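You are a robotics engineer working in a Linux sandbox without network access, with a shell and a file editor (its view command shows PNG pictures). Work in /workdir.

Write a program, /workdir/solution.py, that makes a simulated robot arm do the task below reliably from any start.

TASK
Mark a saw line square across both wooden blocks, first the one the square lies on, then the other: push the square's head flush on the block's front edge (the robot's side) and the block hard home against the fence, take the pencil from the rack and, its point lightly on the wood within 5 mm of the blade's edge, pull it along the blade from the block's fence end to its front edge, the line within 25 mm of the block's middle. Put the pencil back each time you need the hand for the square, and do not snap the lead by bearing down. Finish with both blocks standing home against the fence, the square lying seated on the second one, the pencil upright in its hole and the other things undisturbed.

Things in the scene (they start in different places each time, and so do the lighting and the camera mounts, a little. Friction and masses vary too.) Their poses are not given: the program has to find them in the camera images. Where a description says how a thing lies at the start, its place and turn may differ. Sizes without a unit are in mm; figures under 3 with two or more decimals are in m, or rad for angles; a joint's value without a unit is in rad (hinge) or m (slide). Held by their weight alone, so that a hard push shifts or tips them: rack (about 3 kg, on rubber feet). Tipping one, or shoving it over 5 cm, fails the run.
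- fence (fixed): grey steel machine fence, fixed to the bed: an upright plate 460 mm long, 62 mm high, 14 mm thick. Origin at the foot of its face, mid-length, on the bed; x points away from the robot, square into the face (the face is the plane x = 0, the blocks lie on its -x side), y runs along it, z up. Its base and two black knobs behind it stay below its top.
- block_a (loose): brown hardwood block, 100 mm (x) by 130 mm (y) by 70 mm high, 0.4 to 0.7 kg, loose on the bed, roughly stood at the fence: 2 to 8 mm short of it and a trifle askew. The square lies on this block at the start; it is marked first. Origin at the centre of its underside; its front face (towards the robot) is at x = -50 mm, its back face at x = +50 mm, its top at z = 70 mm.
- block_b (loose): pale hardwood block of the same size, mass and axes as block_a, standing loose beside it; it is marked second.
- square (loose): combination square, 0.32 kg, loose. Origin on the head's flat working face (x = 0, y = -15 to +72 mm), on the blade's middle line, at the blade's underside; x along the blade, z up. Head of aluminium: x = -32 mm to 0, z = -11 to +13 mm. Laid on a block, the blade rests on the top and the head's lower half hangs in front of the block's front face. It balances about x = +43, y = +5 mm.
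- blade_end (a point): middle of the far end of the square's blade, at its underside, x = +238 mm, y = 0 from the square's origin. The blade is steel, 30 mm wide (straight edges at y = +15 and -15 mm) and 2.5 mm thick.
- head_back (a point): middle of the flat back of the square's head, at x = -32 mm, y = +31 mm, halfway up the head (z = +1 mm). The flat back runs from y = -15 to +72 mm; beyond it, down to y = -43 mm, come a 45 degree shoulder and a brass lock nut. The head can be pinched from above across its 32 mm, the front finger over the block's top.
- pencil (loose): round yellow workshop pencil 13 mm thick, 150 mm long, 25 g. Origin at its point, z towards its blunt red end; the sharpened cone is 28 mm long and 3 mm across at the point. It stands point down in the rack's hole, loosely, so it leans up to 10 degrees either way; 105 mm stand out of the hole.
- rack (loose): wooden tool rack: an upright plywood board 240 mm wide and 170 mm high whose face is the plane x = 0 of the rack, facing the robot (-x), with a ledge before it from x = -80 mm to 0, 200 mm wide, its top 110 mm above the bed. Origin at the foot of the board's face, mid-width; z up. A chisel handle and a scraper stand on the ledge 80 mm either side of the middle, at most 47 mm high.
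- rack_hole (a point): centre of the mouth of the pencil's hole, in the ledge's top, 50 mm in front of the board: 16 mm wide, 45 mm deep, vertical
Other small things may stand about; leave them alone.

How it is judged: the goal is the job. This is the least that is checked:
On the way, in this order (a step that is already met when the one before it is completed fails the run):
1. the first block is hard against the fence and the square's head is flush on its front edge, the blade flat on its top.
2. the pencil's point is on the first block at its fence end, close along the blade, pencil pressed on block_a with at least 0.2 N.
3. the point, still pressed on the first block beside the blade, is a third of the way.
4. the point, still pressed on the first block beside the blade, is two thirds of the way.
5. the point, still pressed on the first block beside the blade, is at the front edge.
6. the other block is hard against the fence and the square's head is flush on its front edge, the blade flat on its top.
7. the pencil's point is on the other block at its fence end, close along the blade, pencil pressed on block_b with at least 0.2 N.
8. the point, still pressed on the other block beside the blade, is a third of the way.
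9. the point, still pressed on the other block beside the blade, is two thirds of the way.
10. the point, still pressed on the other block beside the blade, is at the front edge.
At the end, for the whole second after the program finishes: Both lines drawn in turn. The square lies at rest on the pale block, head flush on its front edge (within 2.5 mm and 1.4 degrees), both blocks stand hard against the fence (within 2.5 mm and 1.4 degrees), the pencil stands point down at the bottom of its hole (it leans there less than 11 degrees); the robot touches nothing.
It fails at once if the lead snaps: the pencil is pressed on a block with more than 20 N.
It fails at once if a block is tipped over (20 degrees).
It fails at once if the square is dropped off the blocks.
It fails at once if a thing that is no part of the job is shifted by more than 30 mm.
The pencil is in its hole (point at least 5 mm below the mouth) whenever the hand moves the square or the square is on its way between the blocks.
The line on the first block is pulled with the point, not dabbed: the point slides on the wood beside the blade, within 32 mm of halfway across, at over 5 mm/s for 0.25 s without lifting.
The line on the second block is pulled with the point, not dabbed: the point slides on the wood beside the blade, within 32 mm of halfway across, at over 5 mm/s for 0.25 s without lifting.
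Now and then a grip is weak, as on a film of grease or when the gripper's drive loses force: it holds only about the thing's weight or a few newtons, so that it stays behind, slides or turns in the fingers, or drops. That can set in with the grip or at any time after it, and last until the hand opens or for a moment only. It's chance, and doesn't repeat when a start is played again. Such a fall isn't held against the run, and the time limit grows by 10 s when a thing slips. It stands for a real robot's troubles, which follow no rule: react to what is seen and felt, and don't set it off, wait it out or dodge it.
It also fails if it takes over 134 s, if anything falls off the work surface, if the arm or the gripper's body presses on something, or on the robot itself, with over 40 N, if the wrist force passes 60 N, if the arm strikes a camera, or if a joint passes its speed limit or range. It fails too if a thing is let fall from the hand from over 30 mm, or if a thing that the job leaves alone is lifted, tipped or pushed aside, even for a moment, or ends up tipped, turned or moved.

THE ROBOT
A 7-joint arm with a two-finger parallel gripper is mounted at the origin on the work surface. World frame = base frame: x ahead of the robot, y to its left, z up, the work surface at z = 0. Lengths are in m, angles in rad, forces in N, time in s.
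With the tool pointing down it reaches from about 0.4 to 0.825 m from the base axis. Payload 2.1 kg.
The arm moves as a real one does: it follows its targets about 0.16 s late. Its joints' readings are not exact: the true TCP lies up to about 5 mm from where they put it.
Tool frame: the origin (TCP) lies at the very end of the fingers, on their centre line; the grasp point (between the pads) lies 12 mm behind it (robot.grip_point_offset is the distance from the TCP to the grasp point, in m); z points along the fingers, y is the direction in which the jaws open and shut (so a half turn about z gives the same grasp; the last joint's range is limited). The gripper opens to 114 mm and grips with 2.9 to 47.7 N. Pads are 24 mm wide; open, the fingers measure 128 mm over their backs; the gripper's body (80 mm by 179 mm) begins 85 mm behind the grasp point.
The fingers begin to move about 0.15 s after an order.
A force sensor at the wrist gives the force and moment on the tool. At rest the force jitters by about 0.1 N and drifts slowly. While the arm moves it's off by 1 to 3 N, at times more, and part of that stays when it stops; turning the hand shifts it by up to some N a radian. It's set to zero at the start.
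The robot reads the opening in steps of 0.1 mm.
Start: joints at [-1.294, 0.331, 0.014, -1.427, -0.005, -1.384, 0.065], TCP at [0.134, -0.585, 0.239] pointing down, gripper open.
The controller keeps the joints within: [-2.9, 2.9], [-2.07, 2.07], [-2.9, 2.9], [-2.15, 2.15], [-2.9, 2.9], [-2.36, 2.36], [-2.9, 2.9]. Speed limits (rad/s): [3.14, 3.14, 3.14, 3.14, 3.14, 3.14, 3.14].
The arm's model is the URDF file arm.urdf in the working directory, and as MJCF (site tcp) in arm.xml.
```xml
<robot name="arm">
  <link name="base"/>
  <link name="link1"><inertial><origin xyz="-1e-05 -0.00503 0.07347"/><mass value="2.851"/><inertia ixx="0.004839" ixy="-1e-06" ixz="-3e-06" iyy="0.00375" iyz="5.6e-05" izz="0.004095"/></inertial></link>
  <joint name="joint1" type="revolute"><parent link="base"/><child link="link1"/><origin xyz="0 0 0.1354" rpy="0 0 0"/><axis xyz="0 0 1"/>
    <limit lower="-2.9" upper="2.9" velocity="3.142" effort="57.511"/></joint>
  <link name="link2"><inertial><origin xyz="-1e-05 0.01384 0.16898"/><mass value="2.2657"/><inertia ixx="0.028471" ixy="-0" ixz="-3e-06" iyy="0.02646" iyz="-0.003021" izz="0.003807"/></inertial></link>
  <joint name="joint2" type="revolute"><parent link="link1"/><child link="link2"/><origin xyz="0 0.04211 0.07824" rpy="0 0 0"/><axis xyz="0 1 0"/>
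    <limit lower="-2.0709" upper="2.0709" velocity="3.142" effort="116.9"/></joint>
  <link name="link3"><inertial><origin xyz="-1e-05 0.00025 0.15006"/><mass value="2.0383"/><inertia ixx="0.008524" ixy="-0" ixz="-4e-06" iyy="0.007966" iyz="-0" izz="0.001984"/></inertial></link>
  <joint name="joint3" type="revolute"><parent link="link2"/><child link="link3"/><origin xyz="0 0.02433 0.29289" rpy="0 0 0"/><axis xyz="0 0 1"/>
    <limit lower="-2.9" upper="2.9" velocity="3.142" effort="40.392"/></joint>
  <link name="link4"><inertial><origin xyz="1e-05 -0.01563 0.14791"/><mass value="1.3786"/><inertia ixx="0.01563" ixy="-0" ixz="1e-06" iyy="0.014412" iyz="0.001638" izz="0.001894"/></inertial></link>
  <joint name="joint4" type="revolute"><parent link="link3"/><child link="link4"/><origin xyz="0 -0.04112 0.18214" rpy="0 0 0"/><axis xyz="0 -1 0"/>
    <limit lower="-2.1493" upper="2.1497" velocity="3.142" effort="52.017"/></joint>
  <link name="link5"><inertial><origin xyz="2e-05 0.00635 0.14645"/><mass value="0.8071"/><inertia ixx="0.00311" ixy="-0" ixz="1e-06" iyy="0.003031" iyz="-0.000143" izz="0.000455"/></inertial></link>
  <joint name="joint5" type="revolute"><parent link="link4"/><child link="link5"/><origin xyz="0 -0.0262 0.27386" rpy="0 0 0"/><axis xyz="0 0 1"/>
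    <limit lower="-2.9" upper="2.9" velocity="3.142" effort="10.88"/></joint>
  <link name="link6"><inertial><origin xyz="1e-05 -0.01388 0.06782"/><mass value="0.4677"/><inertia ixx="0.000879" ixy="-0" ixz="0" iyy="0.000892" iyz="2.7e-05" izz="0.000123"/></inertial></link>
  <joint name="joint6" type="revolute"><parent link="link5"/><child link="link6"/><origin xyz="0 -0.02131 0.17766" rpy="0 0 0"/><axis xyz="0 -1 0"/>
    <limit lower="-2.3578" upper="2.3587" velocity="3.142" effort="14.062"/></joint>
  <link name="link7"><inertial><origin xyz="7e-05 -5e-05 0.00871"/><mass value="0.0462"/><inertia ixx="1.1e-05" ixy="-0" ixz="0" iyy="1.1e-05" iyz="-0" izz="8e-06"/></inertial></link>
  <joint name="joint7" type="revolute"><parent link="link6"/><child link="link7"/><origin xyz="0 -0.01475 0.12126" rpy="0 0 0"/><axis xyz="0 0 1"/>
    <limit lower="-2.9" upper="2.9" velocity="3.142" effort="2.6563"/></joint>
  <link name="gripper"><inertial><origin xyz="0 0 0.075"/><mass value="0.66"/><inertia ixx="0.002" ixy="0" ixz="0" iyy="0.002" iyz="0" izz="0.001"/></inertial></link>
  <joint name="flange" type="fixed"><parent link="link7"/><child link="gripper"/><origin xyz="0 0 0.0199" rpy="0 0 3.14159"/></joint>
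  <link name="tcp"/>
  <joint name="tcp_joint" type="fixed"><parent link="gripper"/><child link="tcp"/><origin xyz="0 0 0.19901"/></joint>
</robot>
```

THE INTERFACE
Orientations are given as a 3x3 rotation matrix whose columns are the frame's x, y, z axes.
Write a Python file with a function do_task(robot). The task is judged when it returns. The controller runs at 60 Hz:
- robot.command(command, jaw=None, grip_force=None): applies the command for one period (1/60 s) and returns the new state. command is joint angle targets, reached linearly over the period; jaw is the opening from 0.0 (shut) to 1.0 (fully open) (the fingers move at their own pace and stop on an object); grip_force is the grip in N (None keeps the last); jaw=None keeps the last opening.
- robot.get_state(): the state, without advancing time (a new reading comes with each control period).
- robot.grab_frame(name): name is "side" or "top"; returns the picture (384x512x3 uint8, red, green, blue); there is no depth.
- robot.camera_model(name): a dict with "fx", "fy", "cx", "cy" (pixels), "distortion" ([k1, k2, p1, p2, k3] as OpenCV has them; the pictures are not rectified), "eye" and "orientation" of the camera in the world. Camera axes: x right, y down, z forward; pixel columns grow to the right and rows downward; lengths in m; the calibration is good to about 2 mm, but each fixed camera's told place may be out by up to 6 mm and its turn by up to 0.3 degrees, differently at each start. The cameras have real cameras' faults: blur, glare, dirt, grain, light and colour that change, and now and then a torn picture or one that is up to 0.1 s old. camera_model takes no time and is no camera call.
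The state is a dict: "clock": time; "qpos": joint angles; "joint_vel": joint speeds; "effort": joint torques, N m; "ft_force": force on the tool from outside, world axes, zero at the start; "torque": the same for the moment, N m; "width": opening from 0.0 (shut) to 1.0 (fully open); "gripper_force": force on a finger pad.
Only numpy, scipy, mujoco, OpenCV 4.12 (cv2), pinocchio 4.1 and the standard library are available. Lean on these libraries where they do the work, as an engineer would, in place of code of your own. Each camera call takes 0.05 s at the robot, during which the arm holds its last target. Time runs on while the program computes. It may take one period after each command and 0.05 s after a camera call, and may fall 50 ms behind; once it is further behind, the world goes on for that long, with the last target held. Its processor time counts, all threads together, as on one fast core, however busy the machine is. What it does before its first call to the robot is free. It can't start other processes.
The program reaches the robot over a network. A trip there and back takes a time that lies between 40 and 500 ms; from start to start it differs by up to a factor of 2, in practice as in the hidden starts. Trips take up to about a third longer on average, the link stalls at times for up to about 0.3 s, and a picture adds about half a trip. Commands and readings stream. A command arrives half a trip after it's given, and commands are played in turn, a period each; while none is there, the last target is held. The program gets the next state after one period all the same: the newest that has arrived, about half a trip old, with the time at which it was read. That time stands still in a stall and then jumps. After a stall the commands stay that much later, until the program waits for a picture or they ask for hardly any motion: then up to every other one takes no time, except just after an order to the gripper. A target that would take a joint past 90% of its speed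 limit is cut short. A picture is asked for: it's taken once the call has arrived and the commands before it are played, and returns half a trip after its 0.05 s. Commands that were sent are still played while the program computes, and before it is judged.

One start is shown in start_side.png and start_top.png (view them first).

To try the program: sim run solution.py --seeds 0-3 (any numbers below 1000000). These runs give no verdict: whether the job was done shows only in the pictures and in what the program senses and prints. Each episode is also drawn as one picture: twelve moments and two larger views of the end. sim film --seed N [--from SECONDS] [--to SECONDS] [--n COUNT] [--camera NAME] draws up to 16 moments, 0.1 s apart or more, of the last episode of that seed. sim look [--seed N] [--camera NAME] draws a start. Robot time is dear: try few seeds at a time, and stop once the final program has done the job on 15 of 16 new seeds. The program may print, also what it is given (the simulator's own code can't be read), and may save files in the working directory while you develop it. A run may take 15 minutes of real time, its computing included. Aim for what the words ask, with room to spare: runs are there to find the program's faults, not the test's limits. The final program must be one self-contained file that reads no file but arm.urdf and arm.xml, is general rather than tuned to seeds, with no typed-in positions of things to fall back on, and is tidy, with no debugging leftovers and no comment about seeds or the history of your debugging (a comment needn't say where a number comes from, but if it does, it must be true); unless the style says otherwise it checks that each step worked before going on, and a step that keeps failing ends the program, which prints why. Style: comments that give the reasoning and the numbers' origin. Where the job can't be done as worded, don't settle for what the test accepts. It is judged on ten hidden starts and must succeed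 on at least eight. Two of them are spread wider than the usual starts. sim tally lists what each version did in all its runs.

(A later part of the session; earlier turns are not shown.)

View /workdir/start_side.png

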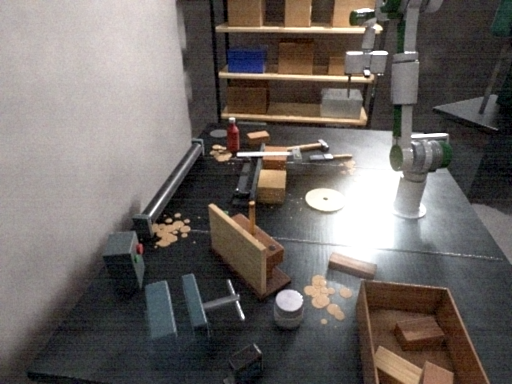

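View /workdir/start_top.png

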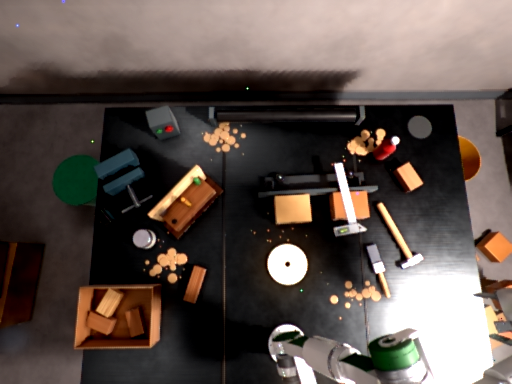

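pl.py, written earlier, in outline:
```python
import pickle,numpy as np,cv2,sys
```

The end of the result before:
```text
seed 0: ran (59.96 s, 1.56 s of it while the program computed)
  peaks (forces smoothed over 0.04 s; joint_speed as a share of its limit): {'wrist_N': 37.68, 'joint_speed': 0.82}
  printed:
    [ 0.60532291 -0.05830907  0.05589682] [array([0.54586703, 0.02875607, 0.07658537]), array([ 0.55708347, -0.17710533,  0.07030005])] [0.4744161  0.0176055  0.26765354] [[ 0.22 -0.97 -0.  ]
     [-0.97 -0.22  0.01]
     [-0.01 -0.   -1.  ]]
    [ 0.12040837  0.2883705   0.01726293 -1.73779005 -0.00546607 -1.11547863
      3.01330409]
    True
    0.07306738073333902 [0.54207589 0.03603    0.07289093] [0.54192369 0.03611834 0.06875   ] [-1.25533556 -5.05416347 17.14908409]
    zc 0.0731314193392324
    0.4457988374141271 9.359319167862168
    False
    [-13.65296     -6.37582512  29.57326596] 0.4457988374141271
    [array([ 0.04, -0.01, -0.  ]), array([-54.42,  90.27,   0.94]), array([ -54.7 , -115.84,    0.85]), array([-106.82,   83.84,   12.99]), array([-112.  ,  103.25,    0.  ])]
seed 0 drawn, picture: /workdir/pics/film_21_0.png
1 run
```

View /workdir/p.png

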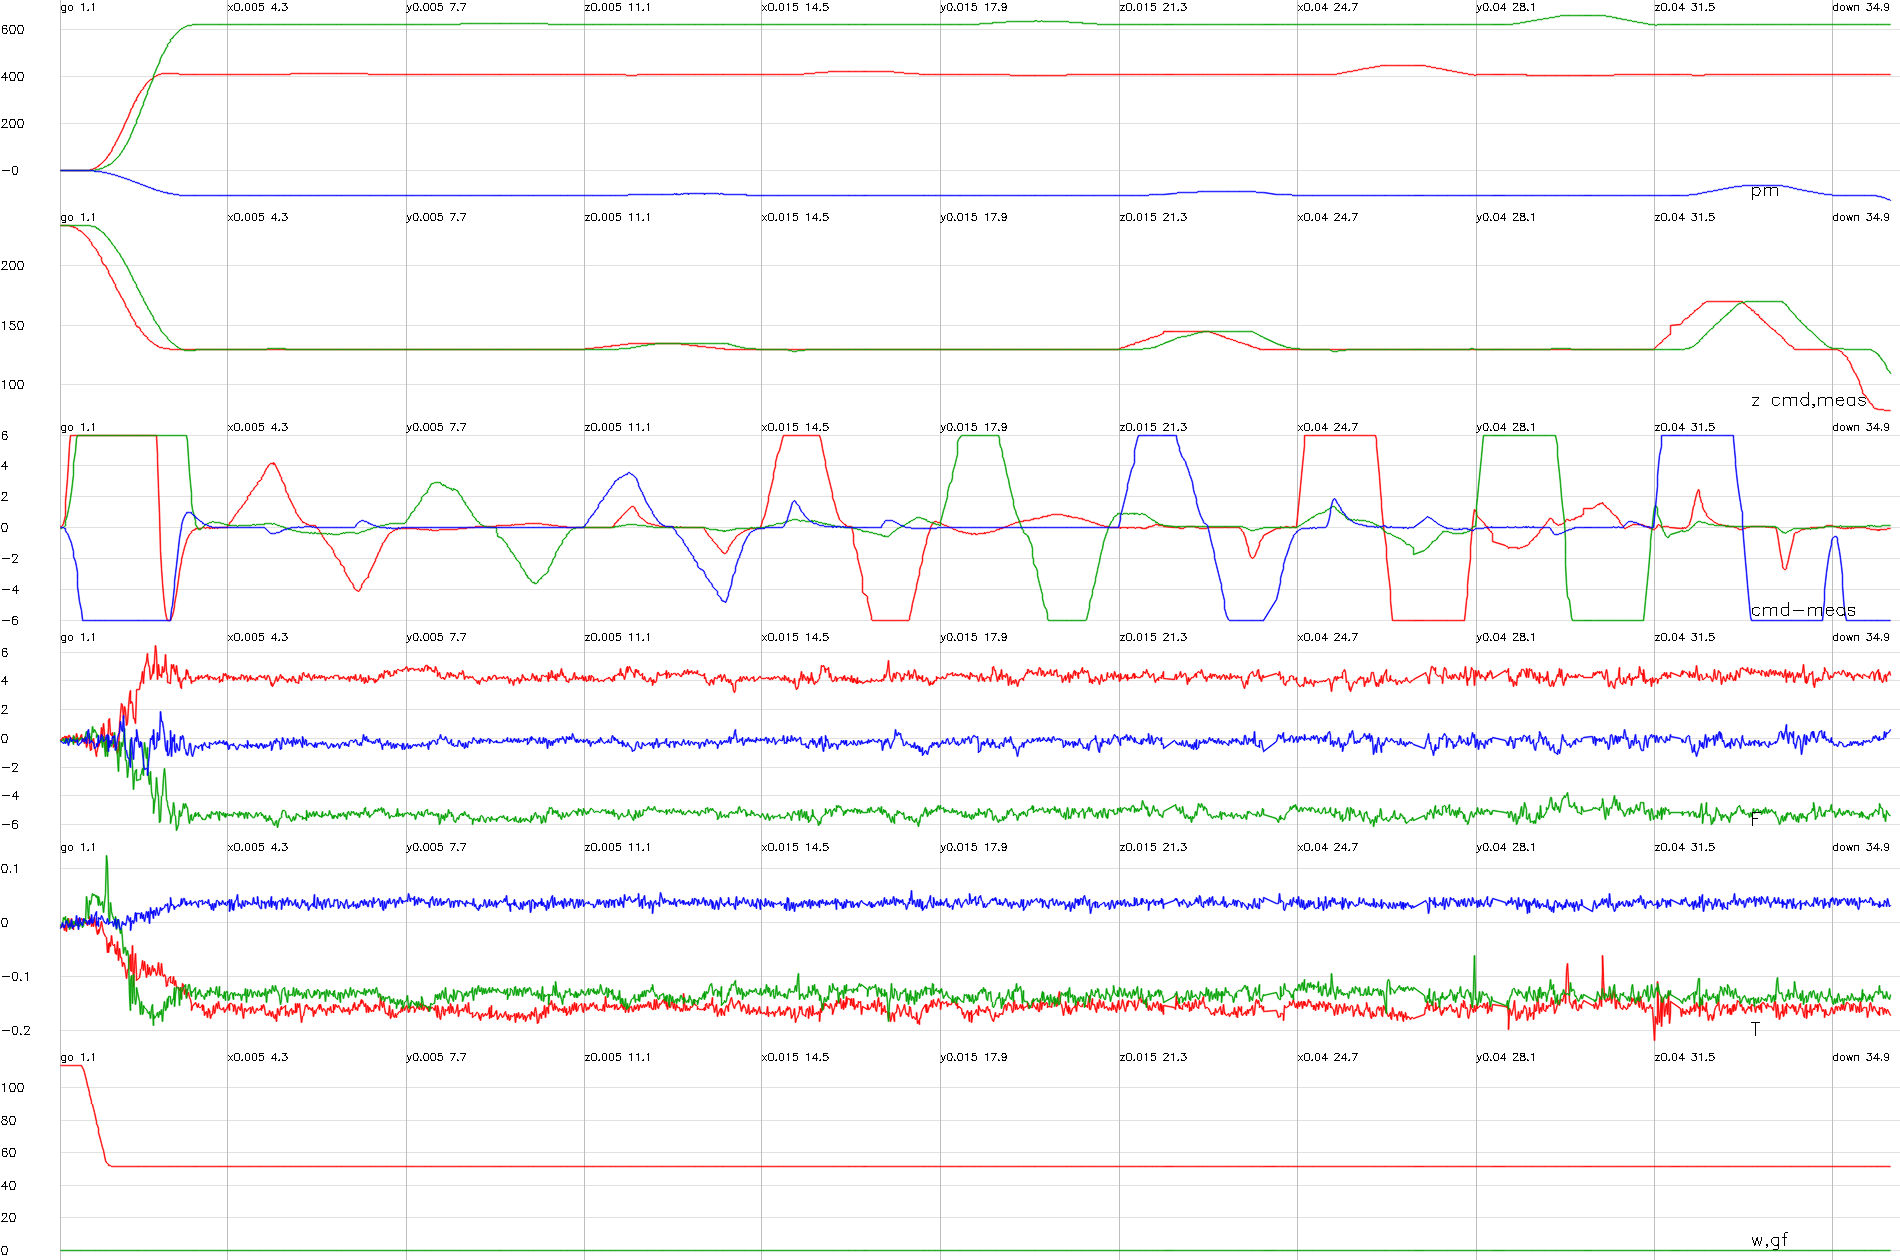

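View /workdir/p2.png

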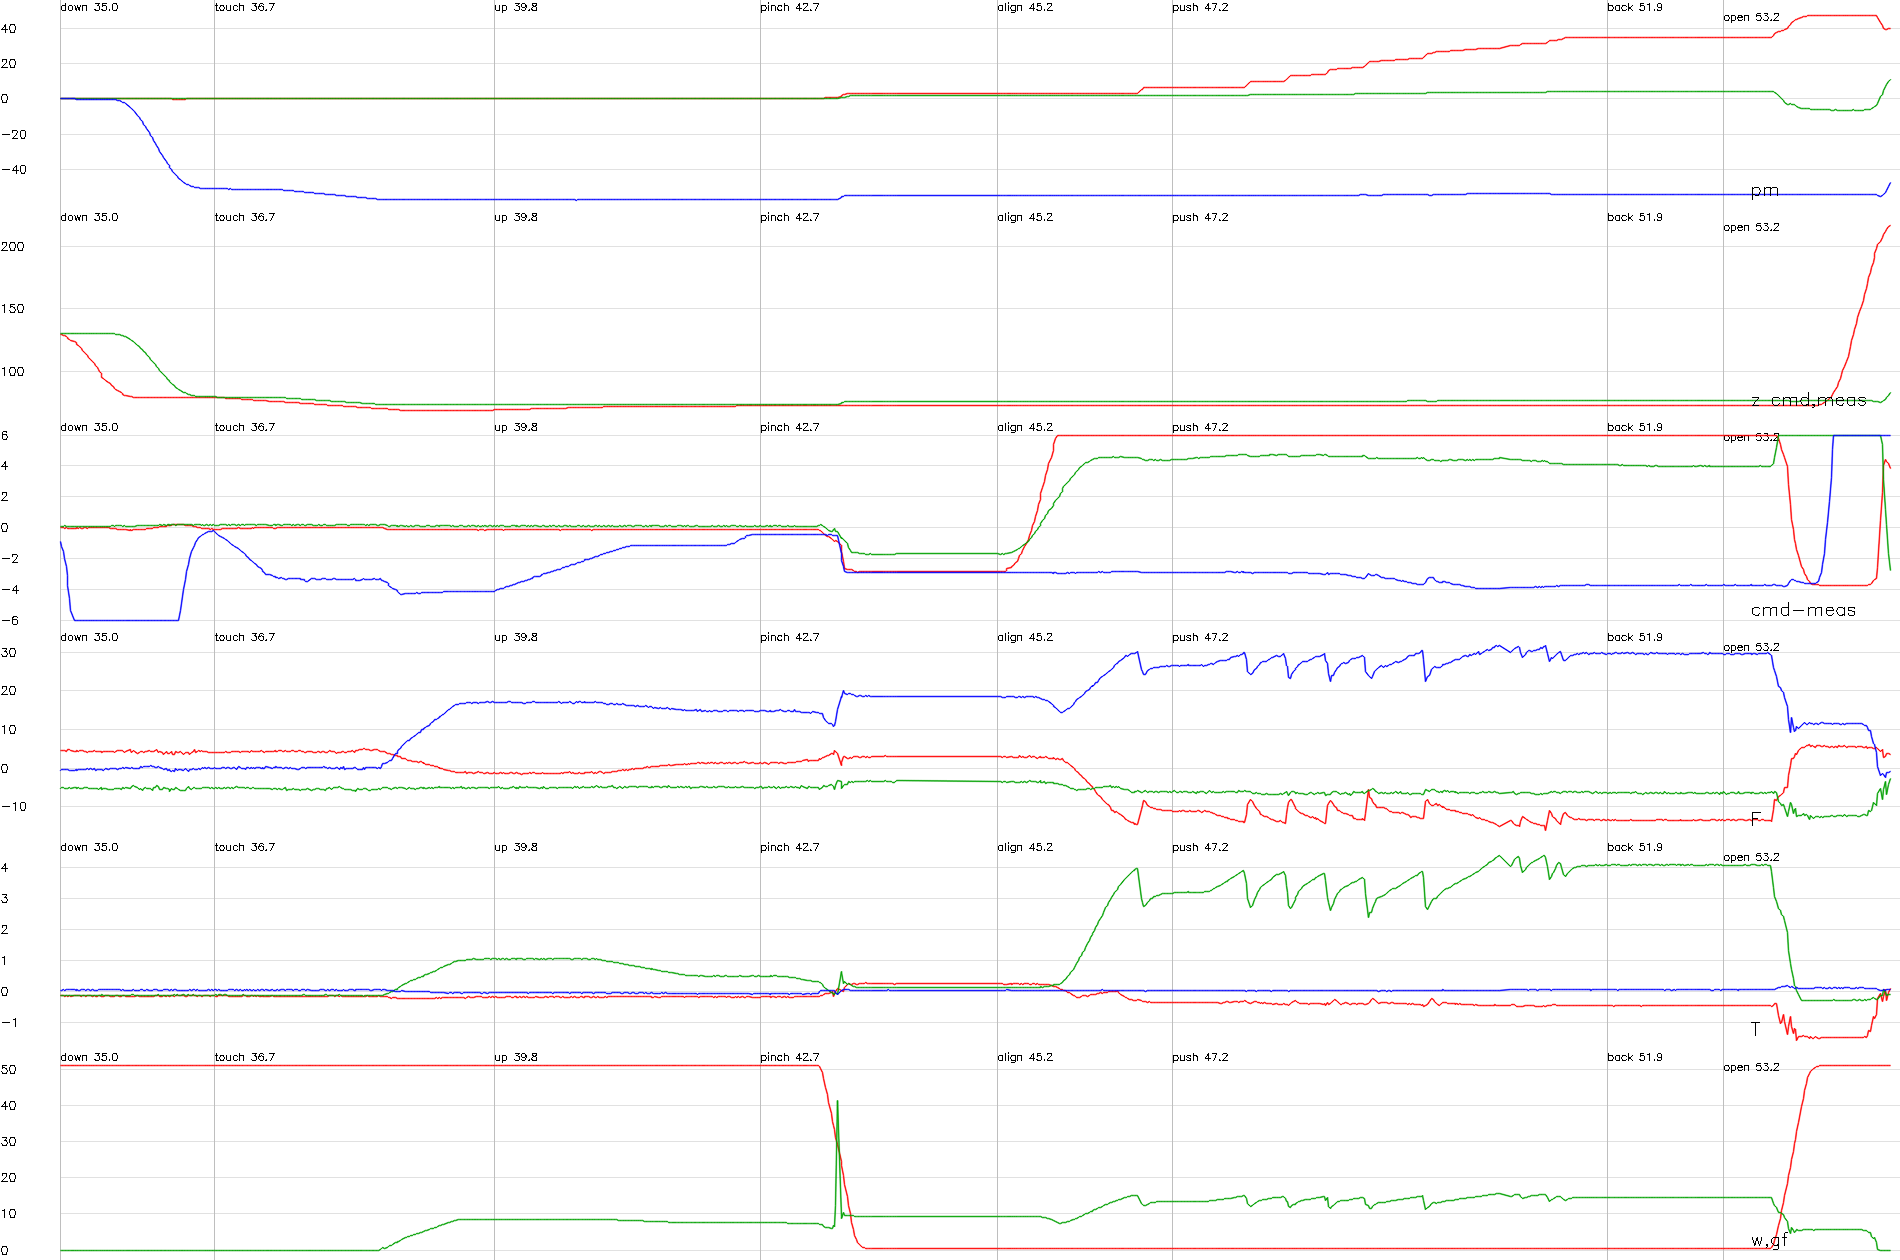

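```bash
cd /workdir; cp log.pkl log_e1.pkl; python - <<'E'
from pl import *
L=pickle.load(open('log.pkl','rb'))
for a,b,fn in((4,18,'p.png'),(36,54,'p2.png')):
    M=[l for l in L if a<=l[1]<=b]; c=lambda i:np.array([l[i] for l in M]); j=[0,1,3,5]
    plot([('qcmd',(c(9)-c(8)[0])[:,j]*1e3),('q',(c(8)-c(8)[0])[:,j]*1e3),('err',(c(9)-c(8))[:,j]*1e3),('eff',(c(10)-c(10)[0])[:,j]),('err 3 5',(c(9)-c(8))[:,[2,4]]*1e3),('F',c(4))],[l[0] for l in M],c(1),fn)
a=cv2.resize(cv2.imread('g_side.png')[60:220,190:350],None,fx=5,fy=5,interpolation=cv2.INTER_CUBIC)
b=cv2.resize(cv2.imread('g_top.png')[130:290,190:350],None,fx=5,fy=5,interpolation=cv2.INTER_CUBIC)
cv2.imwrite('m.png',np.hstack([a,b]))
E
```

View /workdir/p.png

View /workdir/p2.png

View /workdir/pics/film_21_0.png

View /workdir/m.png

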